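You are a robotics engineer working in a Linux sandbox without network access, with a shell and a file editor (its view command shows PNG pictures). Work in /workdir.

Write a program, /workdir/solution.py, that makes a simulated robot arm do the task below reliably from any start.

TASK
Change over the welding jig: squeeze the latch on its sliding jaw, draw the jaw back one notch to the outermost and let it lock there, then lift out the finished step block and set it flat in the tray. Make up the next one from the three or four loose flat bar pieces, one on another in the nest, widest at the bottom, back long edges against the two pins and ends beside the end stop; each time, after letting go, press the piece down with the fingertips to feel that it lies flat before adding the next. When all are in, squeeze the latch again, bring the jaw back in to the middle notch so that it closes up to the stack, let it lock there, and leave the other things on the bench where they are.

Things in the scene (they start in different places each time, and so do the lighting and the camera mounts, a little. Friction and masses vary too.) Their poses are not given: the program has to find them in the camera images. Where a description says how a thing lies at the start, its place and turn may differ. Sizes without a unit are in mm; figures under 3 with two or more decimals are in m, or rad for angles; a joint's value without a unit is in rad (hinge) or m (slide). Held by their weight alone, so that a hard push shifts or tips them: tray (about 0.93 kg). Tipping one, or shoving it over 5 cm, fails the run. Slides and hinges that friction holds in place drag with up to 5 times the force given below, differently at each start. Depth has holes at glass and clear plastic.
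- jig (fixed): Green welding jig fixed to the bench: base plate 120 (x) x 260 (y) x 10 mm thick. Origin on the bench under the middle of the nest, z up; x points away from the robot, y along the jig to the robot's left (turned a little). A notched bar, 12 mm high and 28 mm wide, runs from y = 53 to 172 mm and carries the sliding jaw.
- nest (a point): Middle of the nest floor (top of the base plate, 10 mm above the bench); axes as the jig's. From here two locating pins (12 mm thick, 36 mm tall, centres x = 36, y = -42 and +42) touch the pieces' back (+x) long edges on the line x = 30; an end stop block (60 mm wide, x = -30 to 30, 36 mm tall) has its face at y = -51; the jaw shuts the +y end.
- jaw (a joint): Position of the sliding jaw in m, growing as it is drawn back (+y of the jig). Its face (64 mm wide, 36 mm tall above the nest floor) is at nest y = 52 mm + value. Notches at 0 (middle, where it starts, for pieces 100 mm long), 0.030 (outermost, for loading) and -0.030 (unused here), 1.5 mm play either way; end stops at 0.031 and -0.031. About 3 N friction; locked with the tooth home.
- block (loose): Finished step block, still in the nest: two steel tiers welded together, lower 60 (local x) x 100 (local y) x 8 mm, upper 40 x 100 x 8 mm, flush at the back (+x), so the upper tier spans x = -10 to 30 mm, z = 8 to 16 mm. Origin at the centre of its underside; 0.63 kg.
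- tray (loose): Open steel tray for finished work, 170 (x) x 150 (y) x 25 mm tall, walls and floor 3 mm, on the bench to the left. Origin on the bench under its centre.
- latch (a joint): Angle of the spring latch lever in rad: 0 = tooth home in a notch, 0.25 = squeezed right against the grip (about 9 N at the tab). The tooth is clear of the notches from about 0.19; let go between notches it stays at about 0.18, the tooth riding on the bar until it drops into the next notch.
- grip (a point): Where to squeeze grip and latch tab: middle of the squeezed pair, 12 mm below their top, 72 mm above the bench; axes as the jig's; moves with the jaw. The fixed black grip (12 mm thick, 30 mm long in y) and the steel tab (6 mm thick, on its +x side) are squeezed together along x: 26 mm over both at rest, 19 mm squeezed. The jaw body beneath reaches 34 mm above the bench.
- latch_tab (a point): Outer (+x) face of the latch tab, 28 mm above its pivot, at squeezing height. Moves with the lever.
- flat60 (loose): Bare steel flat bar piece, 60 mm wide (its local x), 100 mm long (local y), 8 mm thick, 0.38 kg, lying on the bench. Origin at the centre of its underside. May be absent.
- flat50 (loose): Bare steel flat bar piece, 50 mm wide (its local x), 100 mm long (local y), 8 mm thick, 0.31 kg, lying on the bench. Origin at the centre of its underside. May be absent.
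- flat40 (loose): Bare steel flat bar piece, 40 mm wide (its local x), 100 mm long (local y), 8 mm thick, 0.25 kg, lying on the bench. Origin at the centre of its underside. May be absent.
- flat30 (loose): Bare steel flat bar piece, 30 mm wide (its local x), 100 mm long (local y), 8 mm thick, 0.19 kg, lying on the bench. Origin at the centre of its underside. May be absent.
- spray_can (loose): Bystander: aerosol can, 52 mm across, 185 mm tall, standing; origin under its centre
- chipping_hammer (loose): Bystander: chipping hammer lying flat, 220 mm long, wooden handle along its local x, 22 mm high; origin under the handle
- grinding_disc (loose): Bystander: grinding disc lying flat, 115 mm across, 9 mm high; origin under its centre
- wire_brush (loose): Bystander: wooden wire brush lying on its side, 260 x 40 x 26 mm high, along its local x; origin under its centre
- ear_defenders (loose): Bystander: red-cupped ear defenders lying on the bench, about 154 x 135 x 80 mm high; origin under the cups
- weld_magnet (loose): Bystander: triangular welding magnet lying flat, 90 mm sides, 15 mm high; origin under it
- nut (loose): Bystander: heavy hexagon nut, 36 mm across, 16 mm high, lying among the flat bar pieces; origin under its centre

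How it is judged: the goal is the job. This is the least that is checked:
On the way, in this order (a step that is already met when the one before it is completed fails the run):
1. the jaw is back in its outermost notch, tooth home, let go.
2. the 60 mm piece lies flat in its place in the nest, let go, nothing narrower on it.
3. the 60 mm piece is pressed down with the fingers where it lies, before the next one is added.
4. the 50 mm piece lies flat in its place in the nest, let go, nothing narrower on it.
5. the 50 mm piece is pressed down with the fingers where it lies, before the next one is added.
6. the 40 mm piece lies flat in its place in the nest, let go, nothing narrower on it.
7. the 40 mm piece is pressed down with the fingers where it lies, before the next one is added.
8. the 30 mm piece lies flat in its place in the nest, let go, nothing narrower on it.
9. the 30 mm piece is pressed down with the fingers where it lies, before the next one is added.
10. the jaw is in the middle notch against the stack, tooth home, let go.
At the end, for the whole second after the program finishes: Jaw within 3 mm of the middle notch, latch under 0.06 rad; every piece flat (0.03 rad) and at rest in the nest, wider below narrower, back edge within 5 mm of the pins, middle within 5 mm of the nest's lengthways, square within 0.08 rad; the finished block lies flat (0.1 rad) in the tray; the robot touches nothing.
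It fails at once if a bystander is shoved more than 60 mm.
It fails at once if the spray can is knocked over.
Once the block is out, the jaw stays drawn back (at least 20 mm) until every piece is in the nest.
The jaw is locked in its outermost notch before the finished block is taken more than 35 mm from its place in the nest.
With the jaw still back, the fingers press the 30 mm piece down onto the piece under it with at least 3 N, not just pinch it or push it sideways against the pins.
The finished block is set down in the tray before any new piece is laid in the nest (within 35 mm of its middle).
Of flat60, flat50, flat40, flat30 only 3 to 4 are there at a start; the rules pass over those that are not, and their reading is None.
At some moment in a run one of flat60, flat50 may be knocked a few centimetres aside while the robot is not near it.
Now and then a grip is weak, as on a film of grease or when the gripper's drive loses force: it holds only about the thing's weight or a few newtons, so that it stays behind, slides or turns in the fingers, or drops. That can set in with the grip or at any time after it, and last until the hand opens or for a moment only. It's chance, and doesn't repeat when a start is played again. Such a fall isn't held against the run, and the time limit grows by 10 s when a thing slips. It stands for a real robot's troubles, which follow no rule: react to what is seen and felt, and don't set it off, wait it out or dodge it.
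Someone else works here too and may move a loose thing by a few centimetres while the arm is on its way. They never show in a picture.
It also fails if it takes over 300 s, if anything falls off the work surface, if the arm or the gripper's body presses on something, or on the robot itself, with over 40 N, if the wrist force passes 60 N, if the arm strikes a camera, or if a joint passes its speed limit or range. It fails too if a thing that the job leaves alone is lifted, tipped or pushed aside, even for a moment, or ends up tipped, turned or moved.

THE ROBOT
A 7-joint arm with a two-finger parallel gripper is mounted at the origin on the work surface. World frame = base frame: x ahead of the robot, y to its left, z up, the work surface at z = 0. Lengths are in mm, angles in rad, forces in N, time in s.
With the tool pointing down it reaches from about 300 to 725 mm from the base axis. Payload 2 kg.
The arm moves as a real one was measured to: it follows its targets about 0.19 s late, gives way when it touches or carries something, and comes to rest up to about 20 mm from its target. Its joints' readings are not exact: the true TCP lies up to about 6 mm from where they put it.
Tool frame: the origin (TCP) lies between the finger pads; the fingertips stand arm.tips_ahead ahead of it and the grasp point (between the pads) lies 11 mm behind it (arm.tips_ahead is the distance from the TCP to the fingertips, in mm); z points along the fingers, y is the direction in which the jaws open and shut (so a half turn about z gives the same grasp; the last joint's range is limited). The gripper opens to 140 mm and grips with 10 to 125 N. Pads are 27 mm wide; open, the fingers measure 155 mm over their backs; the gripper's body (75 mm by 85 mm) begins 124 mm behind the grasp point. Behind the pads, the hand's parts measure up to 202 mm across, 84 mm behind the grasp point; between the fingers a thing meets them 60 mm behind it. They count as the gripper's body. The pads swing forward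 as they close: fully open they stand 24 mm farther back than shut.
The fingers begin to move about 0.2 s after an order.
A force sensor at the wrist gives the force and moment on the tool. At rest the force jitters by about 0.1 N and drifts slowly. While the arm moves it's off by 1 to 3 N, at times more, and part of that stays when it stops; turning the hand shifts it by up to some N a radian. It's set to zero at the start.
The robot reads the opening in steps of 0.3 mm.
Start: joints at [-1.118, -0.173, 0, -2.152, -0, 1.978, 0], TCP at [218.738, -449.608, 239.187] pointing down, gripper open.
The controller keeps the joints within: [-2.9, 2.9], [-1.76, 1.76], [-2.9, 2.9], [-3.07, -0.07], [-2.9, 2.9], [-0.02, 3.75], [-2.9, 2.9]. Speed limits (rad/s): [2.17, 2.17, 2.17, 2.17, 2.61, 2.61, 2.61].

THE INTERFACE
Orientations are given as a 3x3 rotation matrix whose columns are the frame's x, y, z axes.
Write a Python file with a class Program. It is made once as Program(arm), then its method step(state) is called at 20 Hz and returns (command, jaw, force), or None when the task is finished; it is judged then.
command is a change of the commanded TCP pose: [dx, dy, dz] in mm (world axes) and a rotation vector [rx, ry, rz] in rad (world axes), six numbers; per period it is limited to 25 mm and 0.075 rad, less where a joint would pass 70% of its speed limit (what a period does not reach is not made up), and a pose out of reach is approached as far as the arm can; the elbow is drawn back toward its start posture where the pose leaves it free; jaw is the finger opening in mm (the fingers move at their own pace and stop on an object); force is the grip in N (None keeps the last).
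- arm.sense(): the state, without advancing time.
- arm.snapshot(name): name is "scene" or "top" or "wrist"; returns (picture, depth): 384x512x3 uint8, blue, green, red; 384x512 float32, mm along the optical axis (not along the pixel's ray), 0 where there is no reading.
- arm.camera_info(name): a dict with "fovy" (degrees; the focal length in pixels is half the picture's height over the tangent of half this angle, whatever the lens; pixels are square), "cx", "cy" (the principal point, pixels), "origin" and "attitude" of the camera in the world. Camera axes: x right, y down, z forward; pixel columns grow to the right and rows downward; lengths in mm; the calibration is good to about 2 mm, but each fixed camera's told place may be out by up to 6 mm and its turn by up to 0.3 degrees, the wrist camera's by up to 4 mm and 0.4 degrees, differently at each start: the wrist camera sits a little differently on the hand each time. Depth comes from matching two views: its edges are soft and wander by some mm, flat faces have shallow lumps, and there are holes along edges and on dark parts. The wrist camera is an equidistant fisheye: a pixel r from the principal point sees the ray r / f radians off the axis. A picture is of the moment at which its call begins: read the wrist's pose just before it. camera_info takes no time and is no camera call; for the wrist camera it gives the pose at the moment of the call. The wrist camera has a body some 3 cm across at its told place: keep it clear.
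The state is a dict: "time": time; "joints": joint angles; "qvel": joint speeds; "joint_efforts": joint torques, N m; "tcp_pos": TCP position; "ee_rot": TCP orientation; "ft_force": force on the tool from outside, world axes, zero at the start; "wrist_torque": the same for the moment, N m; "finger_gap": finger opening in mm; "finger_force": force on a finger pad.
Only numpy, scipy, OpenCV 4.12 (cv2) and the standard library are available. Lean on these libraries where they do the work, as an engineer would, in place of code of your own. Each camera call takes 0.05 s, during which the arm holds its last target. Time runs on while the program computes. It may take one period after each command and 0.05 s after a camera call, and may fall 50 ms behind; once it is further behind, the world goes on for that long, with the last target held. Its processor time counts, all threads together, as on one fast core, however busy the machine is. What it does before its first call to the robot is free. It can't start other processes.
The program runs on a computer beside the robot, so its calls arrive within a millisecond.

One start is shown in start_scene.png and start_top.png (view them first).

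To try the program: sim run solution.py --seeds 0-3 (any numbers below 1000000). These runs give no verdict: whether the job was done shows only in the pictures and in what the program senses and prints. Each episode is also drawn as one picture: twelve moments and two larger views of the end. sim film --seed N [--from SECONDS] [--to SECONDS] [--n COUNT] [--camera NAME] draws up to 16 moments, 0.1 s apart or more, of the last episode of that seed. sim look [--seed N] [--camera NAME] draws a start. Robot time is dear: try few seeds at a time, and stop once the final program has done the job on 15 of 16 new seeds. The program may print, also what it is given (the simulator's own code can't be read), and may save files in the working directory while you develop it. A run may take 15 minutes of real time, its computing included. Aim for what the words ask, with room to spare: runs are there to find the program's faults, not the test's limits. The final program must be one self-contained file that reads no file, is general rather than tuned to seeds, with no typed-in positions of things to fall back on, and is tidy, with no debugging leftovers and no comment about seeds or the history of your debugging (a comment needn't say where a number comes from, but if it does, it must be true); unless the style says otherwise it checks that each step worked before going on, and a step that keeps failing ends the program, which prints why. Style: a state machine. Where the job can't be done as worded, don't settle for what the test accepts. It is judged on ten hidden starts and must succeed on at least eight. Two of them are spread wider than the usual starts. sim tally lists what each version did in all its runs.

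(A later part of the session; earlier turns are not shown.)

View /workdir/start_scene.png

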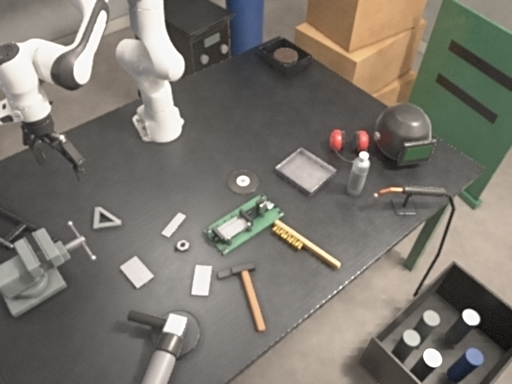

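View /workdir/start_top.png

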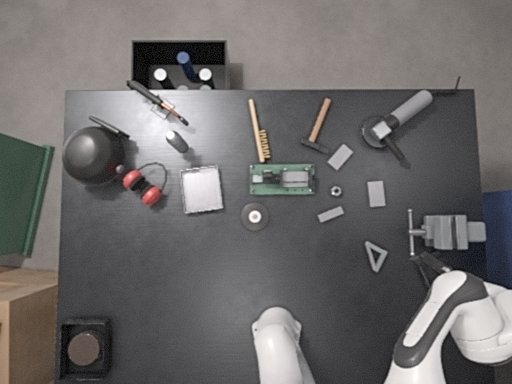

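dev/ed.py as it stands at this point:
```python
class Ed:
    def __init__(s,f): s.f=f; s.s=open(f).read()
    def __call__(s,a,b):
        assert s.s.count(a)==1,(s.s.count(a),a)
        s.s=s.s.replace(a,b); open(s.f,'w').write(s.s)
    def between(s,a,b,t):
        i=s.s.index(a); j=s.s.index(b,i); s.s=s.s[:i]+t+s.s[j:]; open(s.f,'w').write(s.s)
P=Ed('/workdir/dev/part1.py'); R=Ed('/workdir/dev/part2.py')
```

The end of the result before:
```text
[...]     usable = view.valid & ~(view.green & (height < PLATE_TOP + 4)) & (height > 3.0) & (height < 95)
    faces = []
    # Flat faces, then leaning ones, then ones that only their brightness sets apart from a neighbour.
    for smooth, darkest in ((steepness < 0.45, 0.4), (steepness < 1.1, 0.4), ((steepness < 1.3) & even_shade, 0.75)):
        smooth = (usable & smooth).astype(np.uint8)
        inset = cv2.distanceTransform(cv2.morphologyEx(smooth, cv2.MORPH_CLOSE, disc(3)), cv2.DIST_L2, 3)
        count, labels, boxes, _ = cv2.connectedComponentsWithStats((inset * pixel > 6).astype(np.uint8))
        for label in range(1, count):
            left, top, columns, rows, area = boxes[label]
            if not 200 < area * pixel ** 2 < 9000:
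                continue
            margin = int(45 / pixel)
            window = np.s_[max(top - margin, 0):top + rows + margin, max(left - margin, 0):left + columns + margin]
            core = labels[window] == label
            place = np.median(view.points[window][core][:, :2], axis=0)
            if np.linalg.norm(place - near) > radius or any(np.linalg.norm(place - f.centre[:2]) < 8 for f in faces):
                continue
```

```bash
cd /workdir && cat > /tmp/e.py <<'EOF'
import sys;sys.path.insert(0,'/workdir/dev')
from ed import *
R("""        yield from self.feel(-UP, height, force=3.0, speed=22.0)
""","""        yield from self.feel(-UP, height, force=3.0, speed=22.0)
        yield from self.wait(0.3)
""")
R("""            on_jig = (np.abs(self.jig.to_local(centre) - (0, PLATE_MIDDLE_Y)) < (PLATE_WIDTH / 2, PLATE_LENGTH / 2)).all()
""","""            x, y = self.jig.to_local(centre)
            on_jig = abs(x) < PLATE_WIDTH / 2 and abs(y - PLATE_MIDDLE_Y) < PLATE_LENGTH / 2
""")
P('''def wrap(angle, period=np.pi):
    return (angle + period / 2) % period - period / 2
''','''def wrap(angle):
    """The same direction, give or take a half turn, within a quarter turn of zero."""
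    return (angle + np.pi / 2) % np.pi - np.pi / 2
''')
EOF
python3 /tmp/e.py; cat dev/part1.py dev/part2.py > solution.py; grep -n "wrap(" solution.py; awk 'length>120{print FILENAME": "FNR": "length}' solution.py; python3 -m pyflakes solution.py 2>&1 | head; cat dev/hook.py; ls data pics | head -80; sim --help
```

```text
55:def wrap(angle):
260:    yaw = wrap(np.radians(angle) + (np.pi / 2 if size[0] > size[1] else 0.0))
1098:        yaw = self.jig_yaw + wrap(yaw - self.jig_yaw)
1169:        return PIN_LINE_X - x - part.width / 2, y, wrap(part.face.yaw - self.jig_yaw)


# ---- development logging
import pickle as _pk, os as _os, zlib as _z
_P = Program
class Program(_P):
    def __init__(s, arm):
        s._log=[]; s._shots=[]
        o=Camera.shoot
        def shoot(c):
            r=o(c); s._shots.append((c.name,s._stack(),c.mount_shift.copy(),c.mount_turn.copy(),r)); return r
        Camera.shoot=shoot
        _P.__init__(s,arm)
    def _stack(s):
        import sys
        f=sys._getframe(2); n=[]
        while f and f.f_code.co_name!='run': n.append(f.f_code.co_name); f=f.f_back
        return '/'.join(n[::-1])
    def step(s, st):
        try: r=_P.step(s,st)
        except Exception:
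            import traceback; print(traceback.format_exc()); r=None
        g=s.machine; n=[]
        while g is not None and hasattr(g,'gi_code'): n.append(g.gi_code.co_name); g=g.gi_yieldfrom
        s._log.append(dict(st,where='/'.join(x for x in n[1:] if x!='tick'),ref=s.servo.position.copy(),err=s.servo.error.copy(),load=s.servo.load.copy(),I=s.servo.integral.copy(),opening=s.opening,off=s.touch_offset))
        if r is None or (st['time']>295 and not hasattr(s,'_d')):
            s._d=1
            name='/workdir/data/run_%d_%d.pkl'%(round(s.jig.origin[0]),round(s.jig.origin[1]))
            _pk.dump(dict(log=s._log,shots=s._shots[-70:],jig=(s.jig.origin,s.jig.yaw)),open(name,'wb')); print(name,s.wrist.mount_shift.round(1),s.wrist.mount_turn.round(4))
        return r
data:
p1.pkl
p2.pkl
run_466_50.pkl
run_470_-92.pkl
run_522_123.pkl
run_579_99.pkl
run_597_26.pkl
run_600_53.pkl
run_651_-95.pkl
run_659_78.pkl
s0_0_10609.pkl
s0_10_11767.pkl
s0_11_11773.pkl
s0_12_12344.pkl
s0_13_12348.pkl
s0_14_12351.pkl
s0_15_12354.pkl
s0_16_12925.pkl
s0_17_12928.pkl
s0_18_12931.pkl
s0_19_12934.pkl
s0_1_10605.pkl
s0_20_13508.pkl
s0_21_13505.pkl
s0_22_13514.pkl
s0_23_13511.pkl
s0_24_14057.pkl
s0_25_14088.pkl
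s0_26_14091.pkl
s0_27_14094.pkl
s0_28_14567.pkl
s0_29_14668.pkl
s0_2_10603.pkl
s0_3_10607.pkl
s0_4_11187.pkl
s0_5_11184.pkl
s0_6_11189.pkl
s0_7_11193.pkl
s0_8_11764.pkl
s0_9_11770.pkl

pics:
a.png
b.png
c.png
film_10_0.png
film_11_0.png
film_15_1.png
film_15_2.png
film_15_3.png
film_15_4.png
film_19_0.png
film_19_5.png
film_19_6.png
film_19_7.png
film_20_8.png
film_21_9.png
film_22_4.png
film_23_2.png
film_54_2.png
film_55_2.png
film_56_2.png
film_7_0.png
film_8_1.png
film_9_0.png
look_1.png
part_0_0.png
part_1_6.png
part_2_2.png
usage: sim [-h] {run,look,film,tally} ...

positional arguments:
  {run,look,film,tally}

options:
  -h, --help            show this help message and exit
```

```bash
cd /workdir && sim run solution.py --seeds 200-203
```

```text
seed 200: ran (121.73 s, 0.13 s of it while the program computed)
  peaks (forces smoothed over 0.04 s; joint_speed as a share of its limit): {'wrist_N': 8.83, 'joint_speed': 0.47}
  printed:
    [  5.4 s] bars found: [60, 50, 40]
    [ 20.7 s] jaw at 31.0 mm, latch home
    [ 37.4 s] the block lies flat in the tray
    [ 61.1 s] flat60 pressed with 8.8 N, -0.5 mm from its flat height
    [ 62.4 s] flat60 is in: -0.4 mm from the pins, -0.0 mm along, 0.013 rad askew
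    [ 71.4 s] weak grip (9 N), gripping again
    [ 86.6 s] flat50 pressed with 9.2 N, -0.5 mm from its flat height
    [ 87.9 s] flat50 is in: 0.1 mm from the pins, -0.8 mm along, 0.002 rad askew
    [109.3 s] flat40 pressed with 8.9 N, -0.6 mm from its flat height
    [110.7 s] flat40 is in: 0.2 mm from the pins, -2.0 mm along, -0.003 rad askew
    [120.4 s] jaw at 1.1 mm, latch home
    [120.4 s] done
seed 201: ran (152.02 s, 0.12 s of it while the program computed)
  peaks (forces smoothed over 0.04 s; joint_speed as a share of its limit): {'wrist_N': 14.62, 'joint_speed': 0.53}; upsets: ['flat50 knocked at 93.0 s']
  printed:
    [  5.3 s] bars found: [50, 40, 30]
    [ 22.3 s] jaw at 29.8 mm, latch home
    [ 38.7 s] the block lies flat in the tray
    [ 59.2 s] flat50, to_nest: the bar came to rest +6.6 mm from its seat
    [ 90.3 s] flat50 pressed with 9.8 N, -0.7 mm from its flat height
    [ 91.8 s] flat50 is in: -0.6 mm from the pins, -1.5 mm along, 0.003 rad askew
    [113.3 s] flat40 pressed with 9.8 N, -0.7 mm from its flat height
    [114.7 s] flat40 is in: -0.2 mm from the pins, -1.9 mm along, -0.004 rad askew
    [123.2 s] weak grip (7 N), gripping again
    [138.1 s] flat30 pressed with 9.3 N, -0.8 mm from its flat height
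    [139.5 s] flat30 is in: -0.3 mm from the pins, -1.8 mm along, -0.008 rad askew
    [150.7 s] jaw at -0.1 mm, latch home
    [150.7 s] done
seed 202: ran (160.53 s, 0.18 s of it while the program computed)
  peaks (forces smoothed over 0.04 s; joint_speed as a share of its limit): {'wrist_N': 9.43, 'joint_speed': 0.45}; upsets: ['flat60 knocked at 36.0 s']
  printed:
    [  2.4 s] bars found: [60, 50, 40, 30]
    [ 18.0 s] jaw at 30.0 mm, latch home
    [ 34.7 s] the block lies flat in the tray
    [ 59.9 s] flat60 pressed with 8.9 N, -0.8 mm from its flat height
    [ 61.4 s] flat60 is in: -0.5 mm from the pins, -1.4 mm along, 0.000 rad askew
    [ 82.6 s] flat50 pressed with 8.9 N, -0.8 mm from its flat height
    [ 84.0 s] flat50 is in: -0.2 mm from the pins, -2.4 mm along, 0.000 rad askew
    [106.0 s] flat40 pressed with 9.0 N, -0.8 mm from its flat height
    [107.3 s] flat40 is in: 0.2 mm from the pins, -2.1 mm along, 0.011 rad askew
    [148.5 s] flat30 pressed with 8.8 N, -0.5 mm from its flat height
    [149.8 s] flat30 is in: 0.2 mm from the pins, -2.5 mm along, 0.005 rad askew
    [159.2 s] jaw at 0.0 mm, latch home
    [159.2 s] done
seed 203: ran (134.32 s, 0.12 s of it while the program computed)
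  peaks (forces smoothed over 0.04 s; joint_speed as a share of its limit): {'wrist_N': 13.58, 'joint_speed': 0.46}; upsets: ['flat50 knocked at 15.7 s', 'flat60 was moved 23 mm at 40.0 s']
  printed:
    [  5.1 s] bars found: [60, 50, 30]
    [ 21.1 s] jaw at 30.3 mm, latch home
    [ 37.8 s] the block lies flat in the tray
    [ 60.2 s] flat60 pressed with 9.5 N, -0.9 mm from its flat height
    [ 61.6 s] flat60 is in: 0.0 mm from the pins, -1.7 mm along, 0.005 rad askew
    [ 70.6 s] weak grip (9 N), gripping again
    [ 97.8 s] flat50 pressed with 8.9 N, -0.6 mm from its flat height
    [ 99.2 s] flat50 is in: 0.6 mm from the pins, -2.4 mm along, 0.003 rad askew
    [121.4 s] flat30 pressed with 9.5 N, -0.5 mm from its flat height
    [122.8 s] flat30 is in: 0.6 mm from the pins, -2.1 mm along, 0.008 rad askew
    [133.0 s] jaw at -0.7 mm, latch home
    [133.0 s] done
seed 200 drawn, picture: /workdir/pics/film_60_200.png
seed 201 drawn, picture: /workdir/pics/film_60_201.png
seed 202 drawn, picture: /workdir/pics/film_60_202.png
seed 203 drawn, picture: /workdir/pics/film_60_203.png
4 run
```

View /workdir/pics/film_60_201.png

View /workdir/pics/film_60_202.png

View /workdir/pics/film_60_200.png

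View /workdir/pics/film_60_203.png

```bash
cd /workdir && sim tally | tail -3; sim film --help
```

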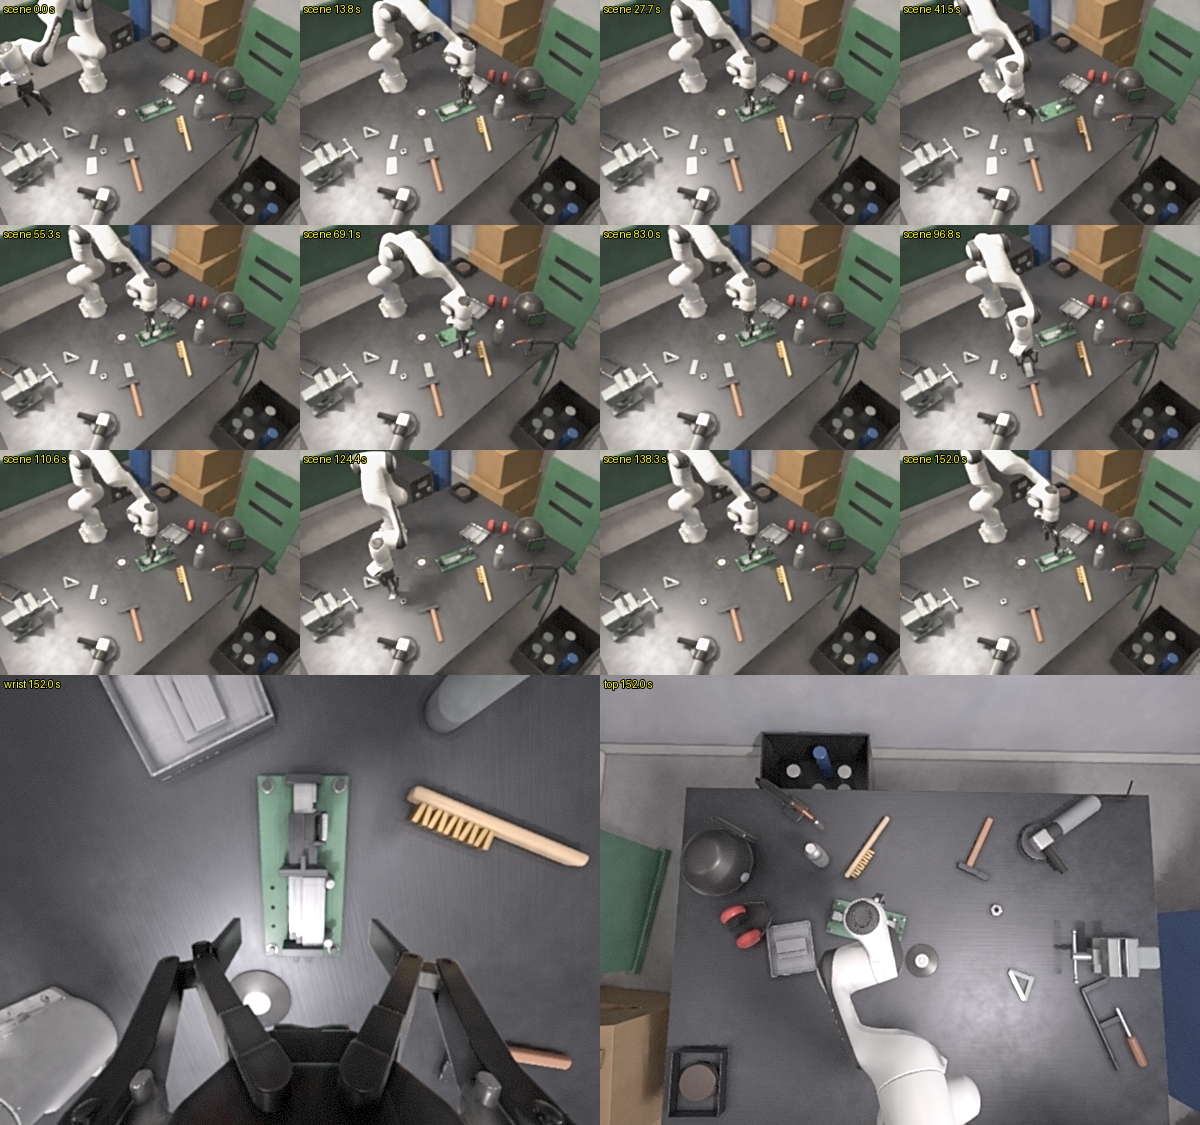

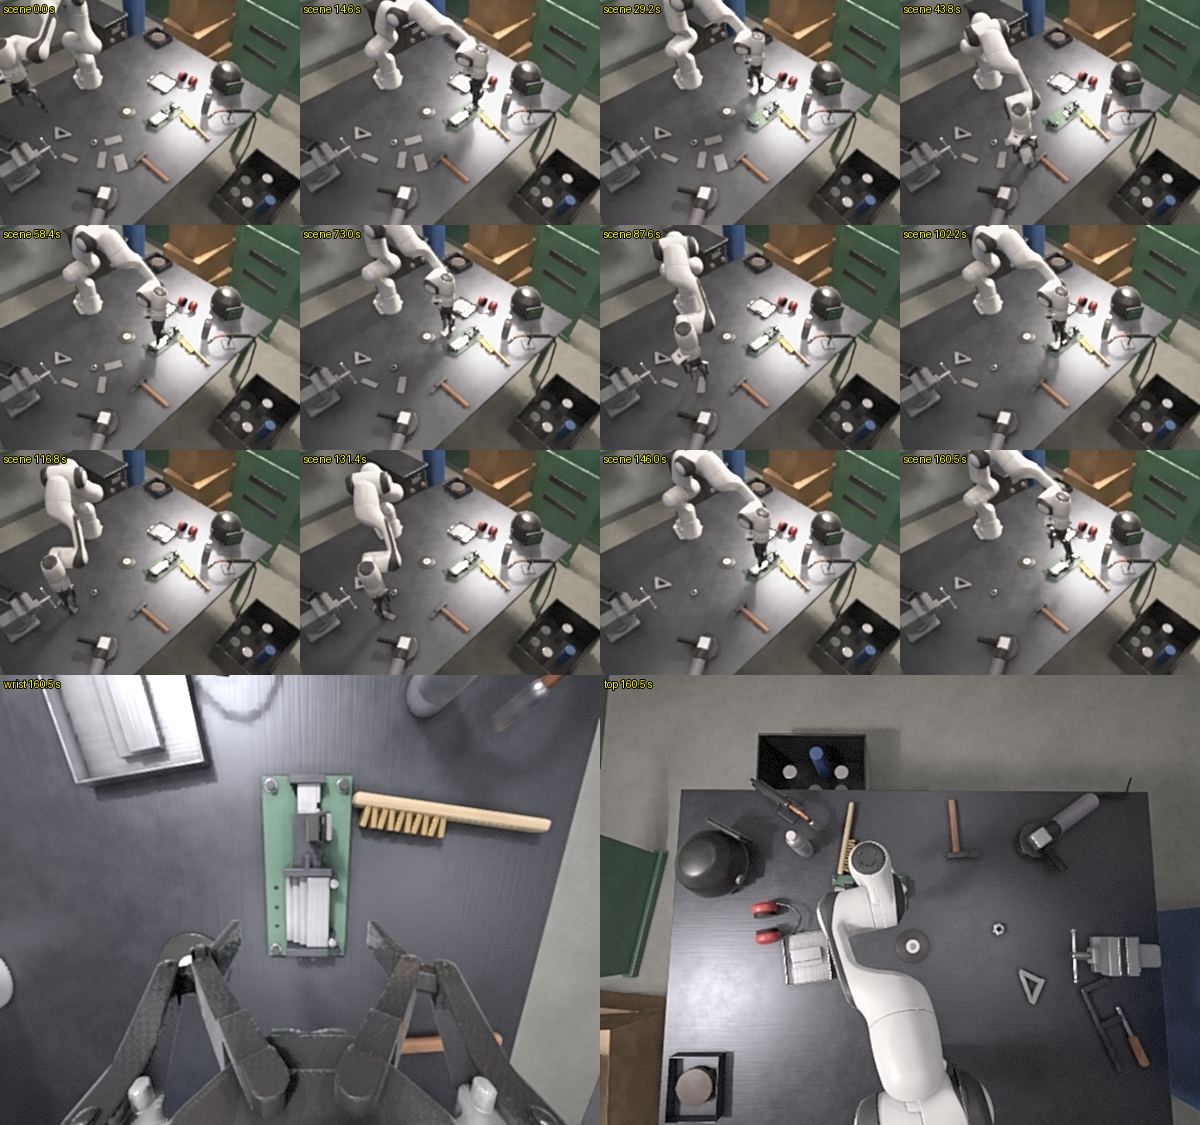

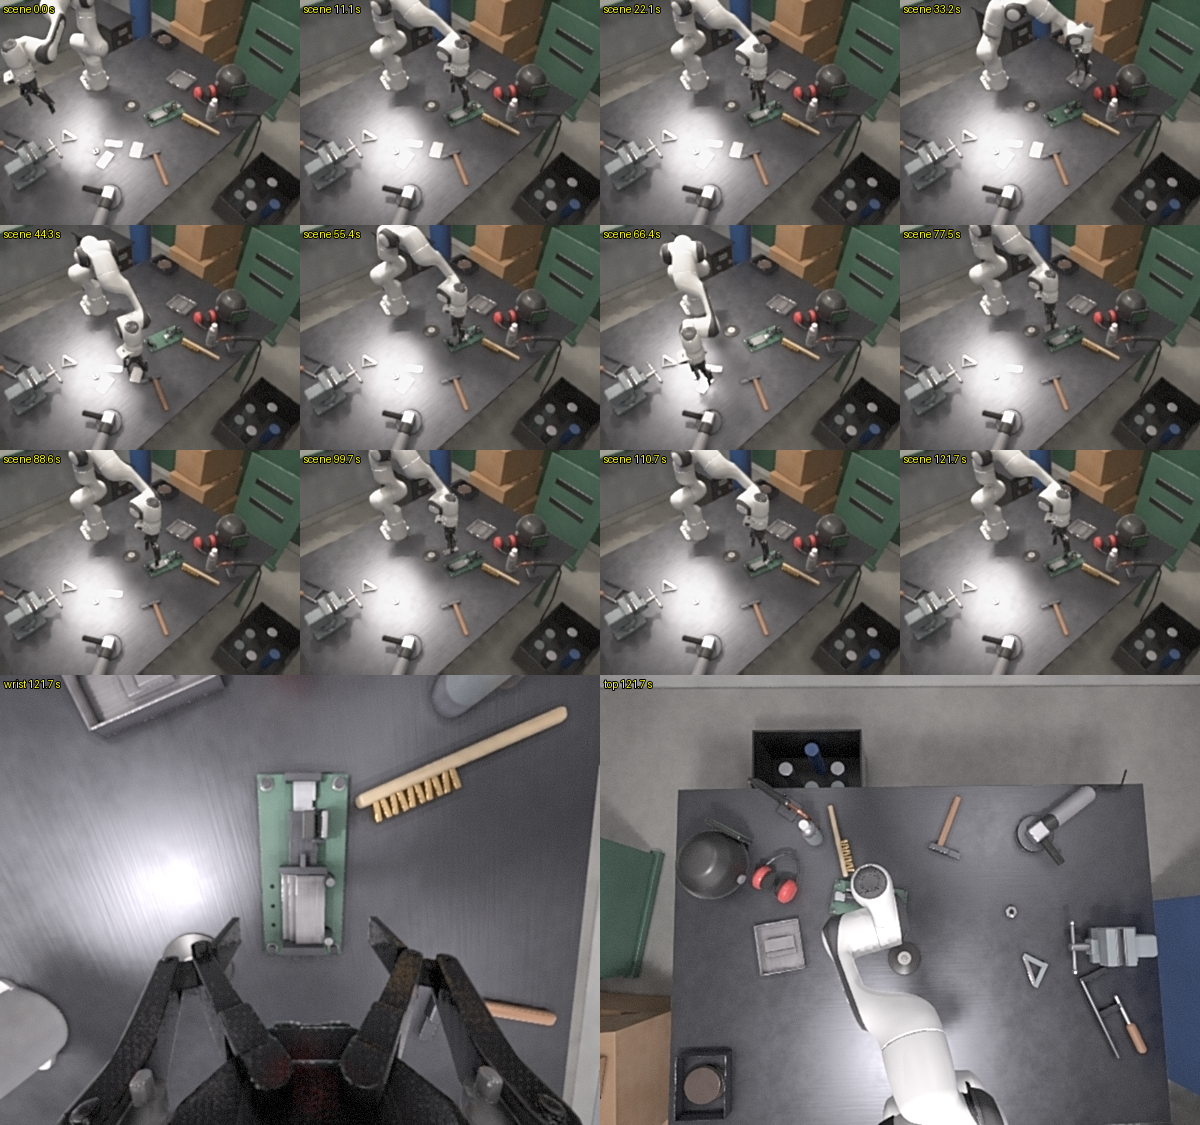

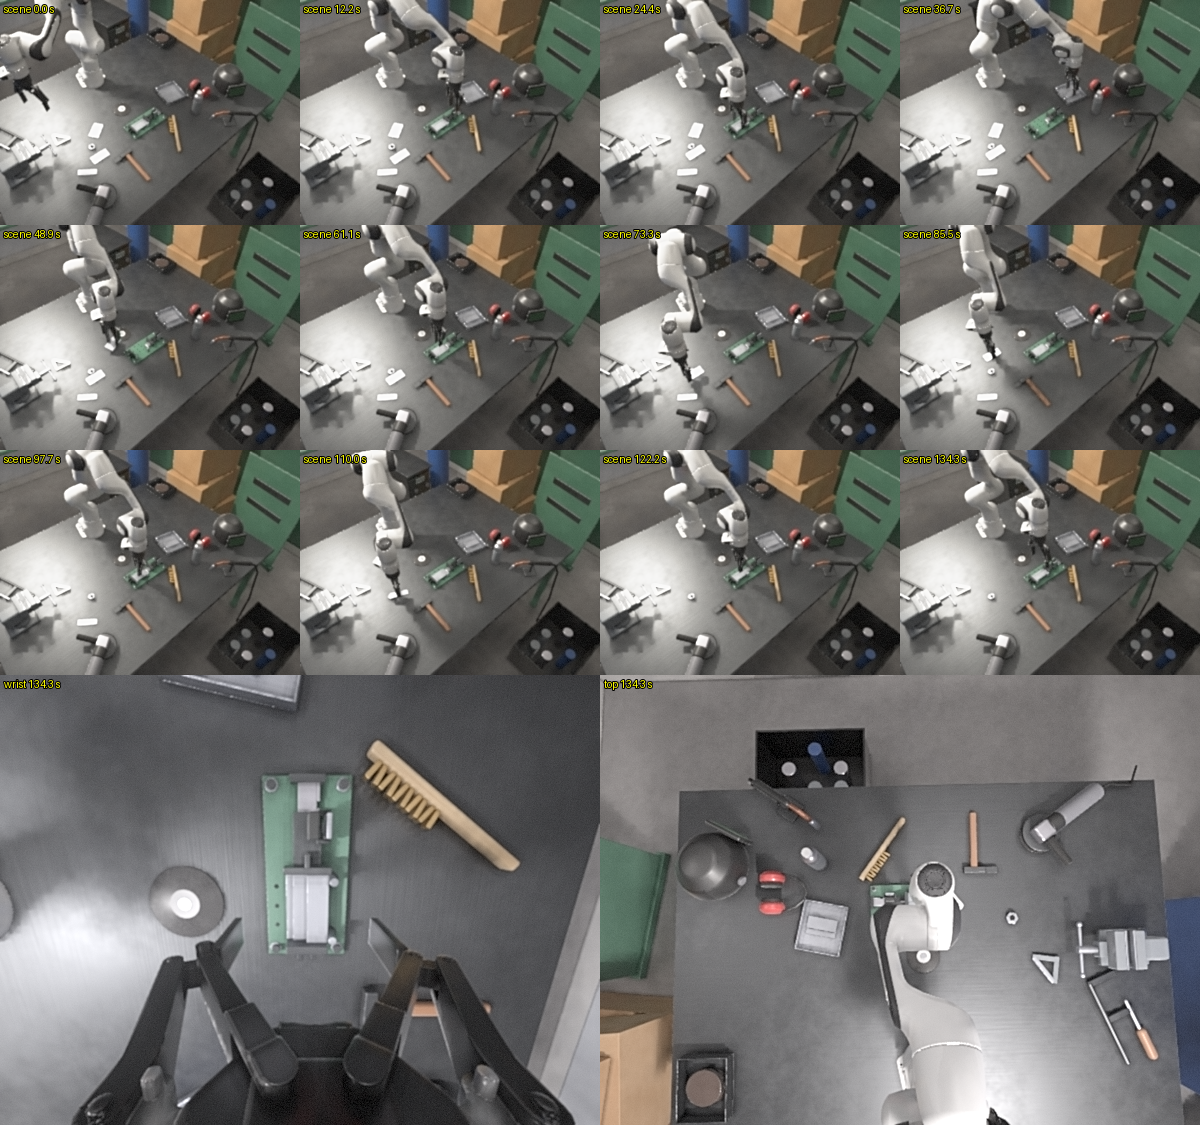

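```text
version 14, dev/dropped_2.py: 1 runs, on seeds 2; peak wrist force 10 N, highest fall 0 mm, largest shift of a thing to be left alone 0 mm
version 15, dev/dropped_2.py: 1 runs, on seeds 2; peak wrist force 26 N, highest fall 5 mm, largest shift of a thing to be left alone 2 mm
version 16, solution.py as it stands: 4 runs, on seeds 200-203; peak wrist force 15 N, highest fall 1 mm, largest shift of a thing to be left alone 4 mm
usage: sim film [-h] [--seed SEED] [--from START] [--to STOP] [--n N]
                [--camera CAMERA]

options:
  -h, --help       show this help message and exit
  --seed SEED
  --from START
  --to STOP
  --n N
  --camera CAMERA
```

```bash
cd /workdir && sim film --seed 201 --from 53 --to 61 --n 12 --camera wrist; sim film --seed 202 --from 109 --to 133 --n 12 --camera wrist;  sim film --seed 203 --from 64 --to 76 --n 12 --camera wrist
```

```text
picture: /workdir/pics/part_3_201.png
picture: /workdir/pics/part_4_202.png
picture: /workdir/pics/part_5_203.png
```

View /workdir/pics/part_3_201.png

View /workdir/pics/part_4_202.png

View /workdir/pics/part_5_203.png

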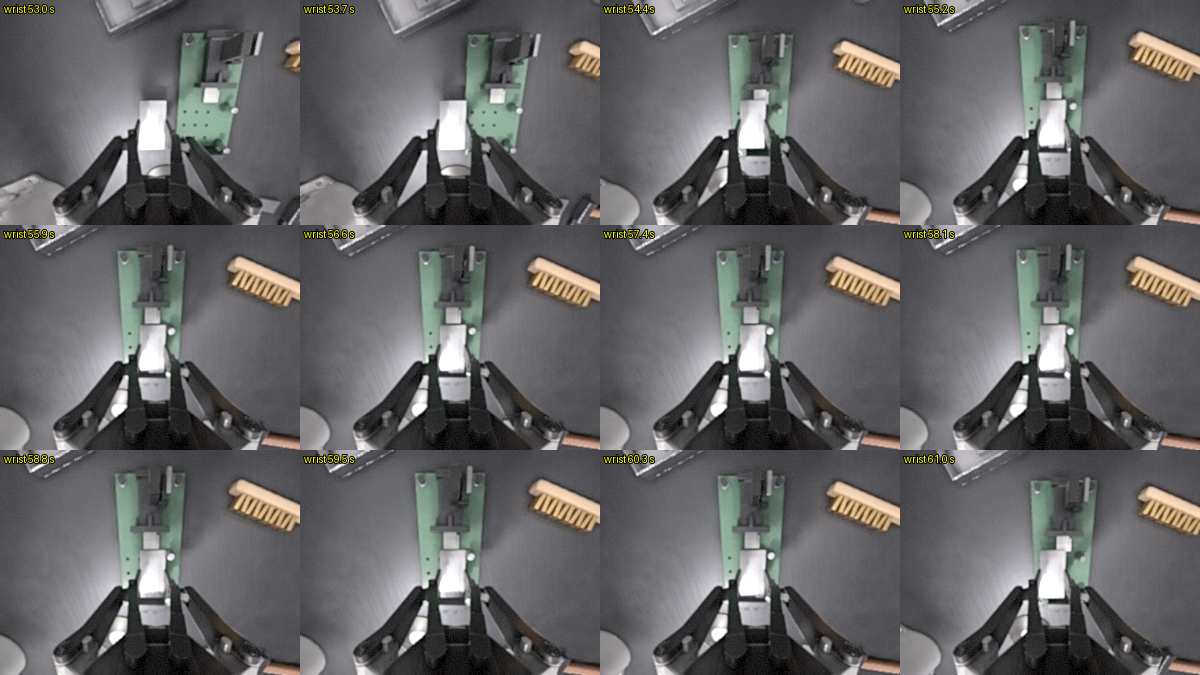

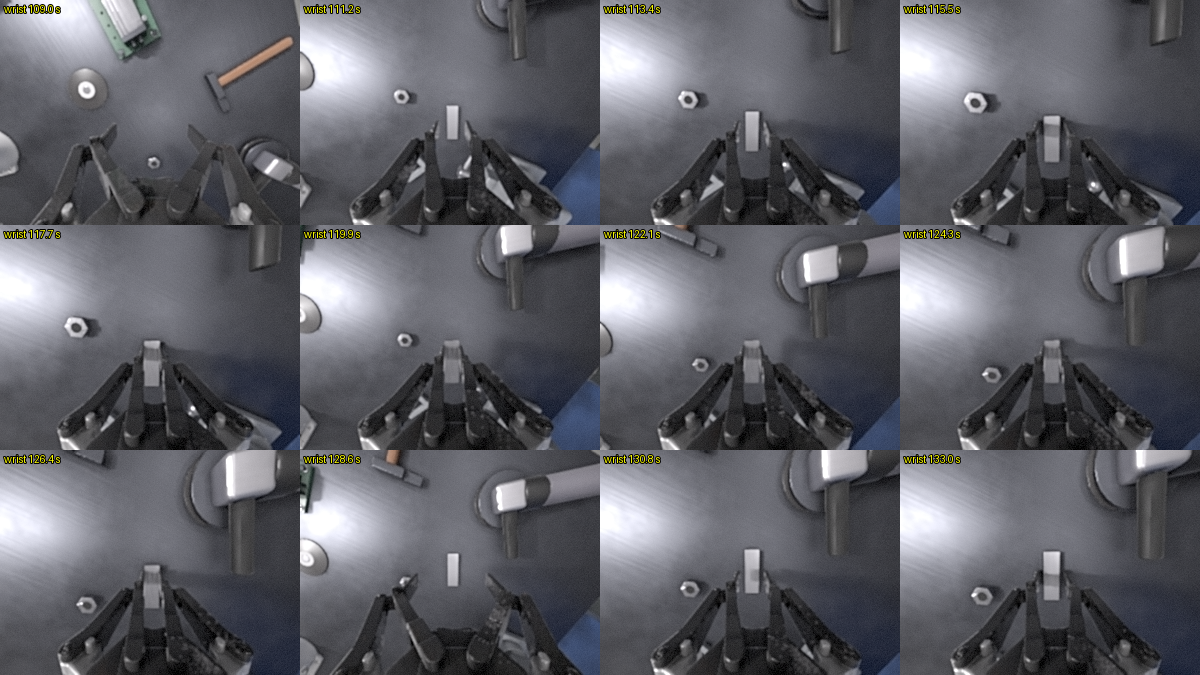

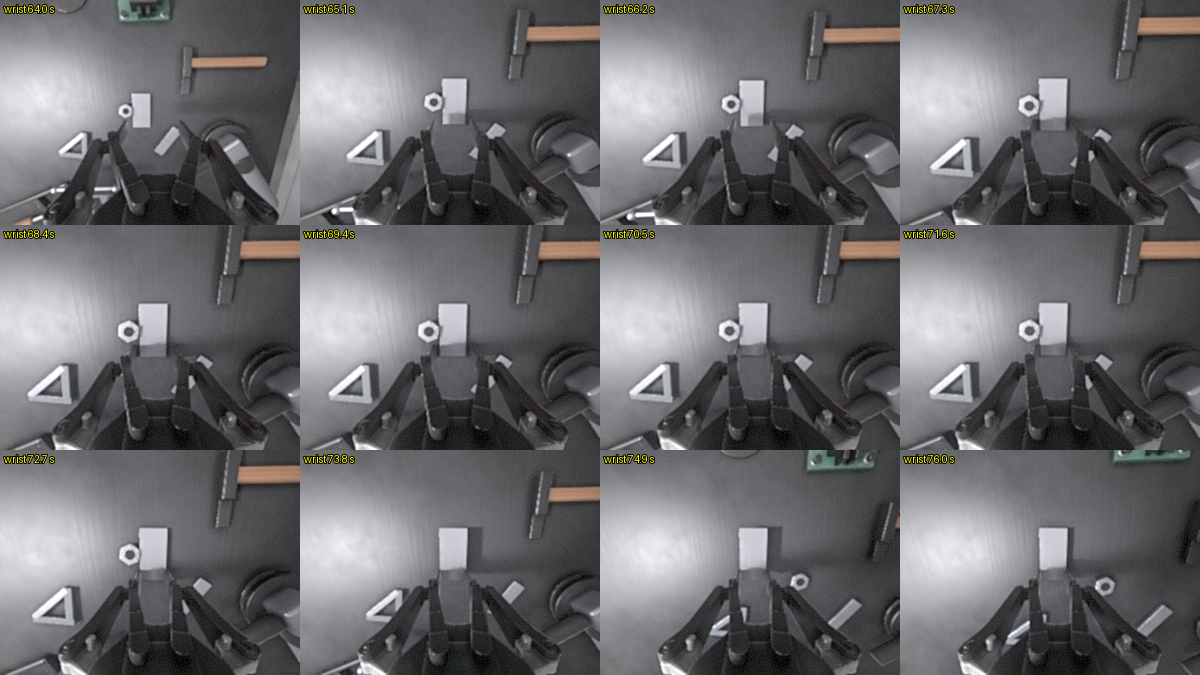

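```bash
cd /workdir && sim film --seed 203 --from 15 --to 105 --n 4 --camera top && python3 -c "
import cv2,glob
f=sorted(glob.glob('pics/part_*_203.png'))[-1];im=cv2.imread(f);print(f,im.shape)"
```

```text
picture: /workdir/pics/part_6_203.png
pics/part_6_203.png (900, 1200, 3)
```

```bash
cd /workdir && python3 -c "
import cv2,numpy as np
im=cv2.imread('pics/part_6_203.png')
t=[im[r*450:(r+1)*450,c*600:(c+1)*600][190:300,360:480] for r in (0,1) for c in (0,1)]
t=[cv2.resize(x,None,fx=4,fy=4,interpolation=cv2.INTER_CUBIC) for x in t]
for x in t:
    for k in range(0,480,40): x[:,k]=(0,160,0)
    for k in range(0,440,40): x[k]=(0,160,0)
cv2.imwrite('pics/a.png',np.vstack([np.hstack(t[:2]),np.hstack(t[2:])]))"
```

View /workdir/pics/a.png

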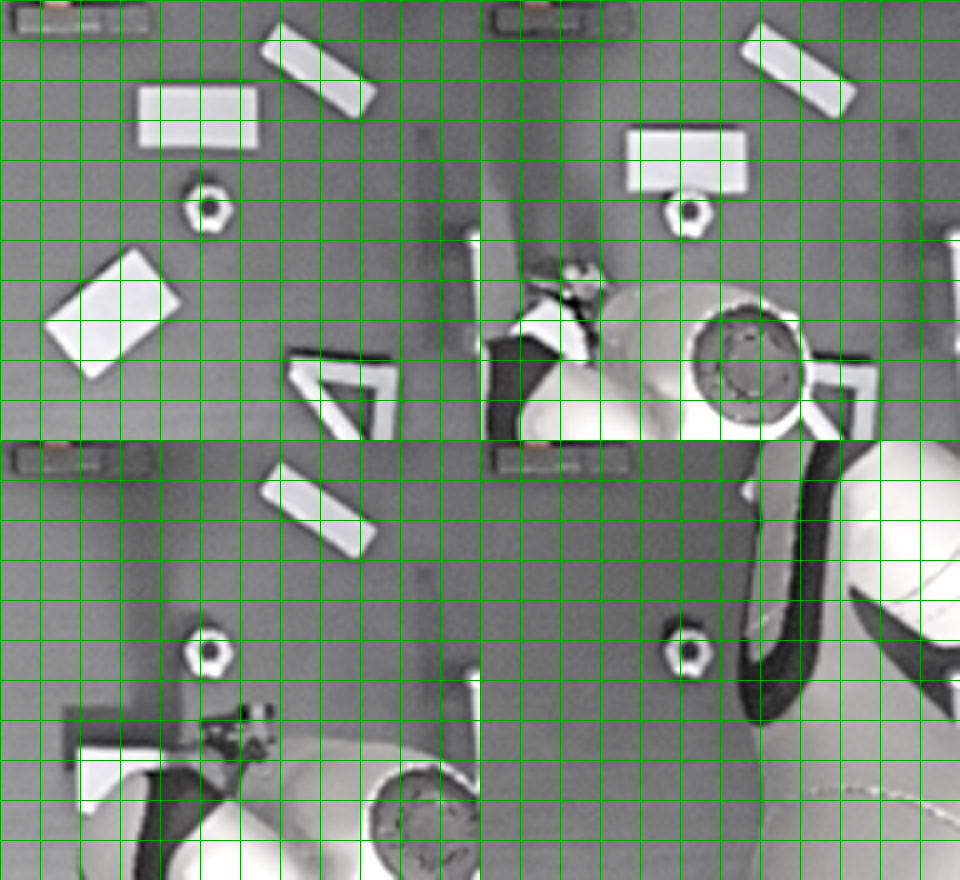

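```bash
cd /workdir && sim run solution.py --seeds 204-207; sim tally | tail -1
```

```text
seed 204: ran (139.02 s, 0.12 s of it while the program computed)
  peaks (forces smoothed over 0.04 s; joint_speed as a share of its limit): {'wrist_N': 13.69, 'joint_speed': 0.45}; upsets: ['flat60 knocked at 25.5 s']
  printed:
    [  2.4 s] bars found: [60, 50, 40, 30]
    [ 18.3 s] jaw at 30.9 mm, latch home
    [ 34.9 s] the block lies flat in the tray
    [ 57.7 s] flat60 pressed with 9.9 N, -0.6 mm from its flat height
    [ 59.2 s] flat60 is in: 0.0 mm from the pins, -0.3 mm along, -0.000 rad askew
    [ 79.9 s] flat50 pressed with 8.9 N, -0.7 mm from its flat height
    [ 81.3 s] flat50 is in: 0.4 mm from the pins, -1.3 mm along, -0.003 rad askew
    [ 89.0 s] weak grip (36 N), gripping again
    [103.4 s] flat40 pressed with 9.0 N, -0.6 mm from its flat height
    [104.8 s] flat40 is in: 0.4 mm from the pins, -1.2 mm along, -0.003 rad askew
    [126.3 s] flat30 pressed with 8.8 N, -0.6 mm from its flat height
    [127.6 s] flat30 is in: 0.7 mm from the pins, -1.2 mm along, -0.016 rad askew
    [137.7 s] jaw at 0.9 mm, latch home
    [137.7 s] done
seed 205: ran (126.56 s, 0.11 s of it while the program computed)
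  peaks (forces smoothed over 0.04 s; joint_speed as a share of its limit): {'wrist_N': 9.39, 'joint_speed': 0.46}; upsets: ['flat60 was moved 21 mm at 5.6 s', 'flat60 knocked at 65.1 s']
  printed:
    [  4.9 s] bars found: [60, 40, 30]
    [ 21.3 s] jaw at 29.9 mm, latch home
    [ 38.3 s] the block lies flat in the tray
    [ 62.5 s] flat60 pressed with 9.4 N, -0.7 mm from its flat height
    [ 63.9 s] flat60 is in: -0.4 mm from the pins, -0.8 mm along, 0.005 rad askew
    [ 86.3 s] flat40 pressed with 9.1 N, -0.8 mm from its flat height
    [ 87.7 s] flat40 is in: 0.0 mm from the pins, -1.7 mm along, 0.013 rad askew
    [113.4 s] flat30 pressed with 9.2 N, -0.5 mm from its flat height
    [114.8 s] flat30 is in: 0.3 mm from the pins, -2.3 mm along, 0.010 rad askew
    [125.2 s] jaw at 0.2 mm, latch home
    [125.2 s] done
seed 206: ran (178.47 s, 0.12 s of it while the program computed)
  peaks (forces smoothed over 0.04 s; joint_speed as a share of its limit): {'wrist_N': 13.64, 'joint_speed': 0.56}; upsets: ['flat60 was moved 22 mm at 39.9 s', 'flat50 knocked at 86.0 s']
  printed:
    [  2.7 s] bars found: [60, 50, 40, 30]
    [ 18.6 s] jaw at 29.8 mm, latch home
    [ 36.8 s] the block lies flat in the tray
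    [ 60.5 s] flat60 pressed with 9.3 N, -0.7 mm from its flat height
    [ 62.0 s] flat60 is in: -0.2 mm from the pins, -2.0 mm along, 0.002 rad askew
    [ 82.9 s] flat50 pressed with 9.0 N, -0.7 mm from its flat height
    [ 84.3 s] flat50 is in: 0.2 mm from the pins, -2.6 mm along, 0.016 rad askew
    [ 94.8 s] flat40, to_nest: the nest is not as it was left
    [102.8 s] the stack has been disturbed: going back to flat50
    [122.9 s] flat50 pressed with 9.0 N, -0.5 mm from its flat height
    [124.3 s] flat50 is in: 0.1 mm from the pins, -2.8 mm along, 0.015 rad askew
    [143.5 s] flat40 pressed with 9.1 N, -0.4 mm from its flat height
    [144.8 s] flat40 is in: 0.3 mm from the pins, -2.5 mm along, 0.012 rad askew
    [165.7 s] flat30 pressed with 8.9 N, -0.6 mm from its flat height
    [167.0 s] flat30 is in: 0.3 mm from the pins, -2.3 mm along, 0.003 rad askew
    [177.1 s] jaw at -0.0 mm, latch home
    [177.1 s] done
seed 207: ran (119.81 s, 0.11 s of it while the program computed)
  peaks (forces smoothed over 0.04 s; joint_speed as a share of its limit): {'wrist_N': 13.33, 'joint_speed': 0.47}; upsets: ['flat60 was moved 16 mm at 1.5 s', 'flat50 knocked at 49.1 s']
  printed:
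    [  5.4 s] bars found: [60, 50, 40]
    [ 21.4 s] jaw at 30.2 mm, latch home
    [ 38.8 s] the block lies flat in the tray
    [ 62.4 s] flat60 pressed with 9.7 N, -0.7 mm from its flat height
    [ 63.9 s] flat60 is in: -0.8 mm from the pins, -0.8 mm along, -0.008 rad askew
    [ 85.3 s] flat50 pressed with 9.0 N, -0.4 mm from its flat height
    [ 86.7 s] flat50 is in: -0.7 mm from the pins, -1.7 mm along, 0.003 rad askew
    [106.9 s] flat40 pressed with 9.4 N, -0.6 mm from its flat height
    [108.3 s] flat40 is in: -0.4 mm from the pins, -1.3 mm along, 0.000 rad askew
    [118.5 s] jaw at -0.7 mm, latch home
    [118.5 s] done
seed 204 drawn, picture: /workdir/pics/film_64_204.png
seed 205 drawn, picture: /workdir/pics/film_64_205.png
seed 206 drawn, picture: /workdir/pics/film_64_206.png
seed 207 drawn, picture: /workdir/pics/film_64_207.png
4 run
version 16, solution.py as it stands: 8 runs, on seeds 200-207; peak wrist force 15 N, highest fall 1 mm, largest shift of a thing to be left alone 8 mm
```

```bash
cd /workdir && cat > dev/ends.py <<'EOF'
import sys,glob,cv2,numpy as np
rows=[]
for s in sys.argv[1:]:
    im=cv2.imread(sorted(glob.glob(f'/workdir/pics/film_*_{s}.png'))[-1]); e=im[675:]
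    z=cv2.resize(e[80:300,220:400],None,fx=450/220,fy=450/220,interpolation=cv2.INTER_CUBIC)[:450]
    r=np.hstack([z,e[:450,600:]]); cv2.putText(r,s,(5,40),0,1,(0,255,255),2); rows.append(r)
if len(rows)%2: rows.append(rows[0]*0)
cv2.imwrite('/workdir/pics/a.png',np.vstack([np.hstack(rows[i:i+2]) for i in range(0,len(rows),2)]))
EOF
python3 dev/ends.py 204 205 206 207; for s in 204 205 206 207; do sim film --seed $s --from 0 --to 118 --n 4 --camera top; done
```

View /workdir/pics/a.png

```text
picture: /workdir/pics/part_7_204.png
picture: /workdir/pics/part_8_205.png
picture: /workdir/pics/part_9_206.png
picture: /workdir/pics/part_10_207.png
```

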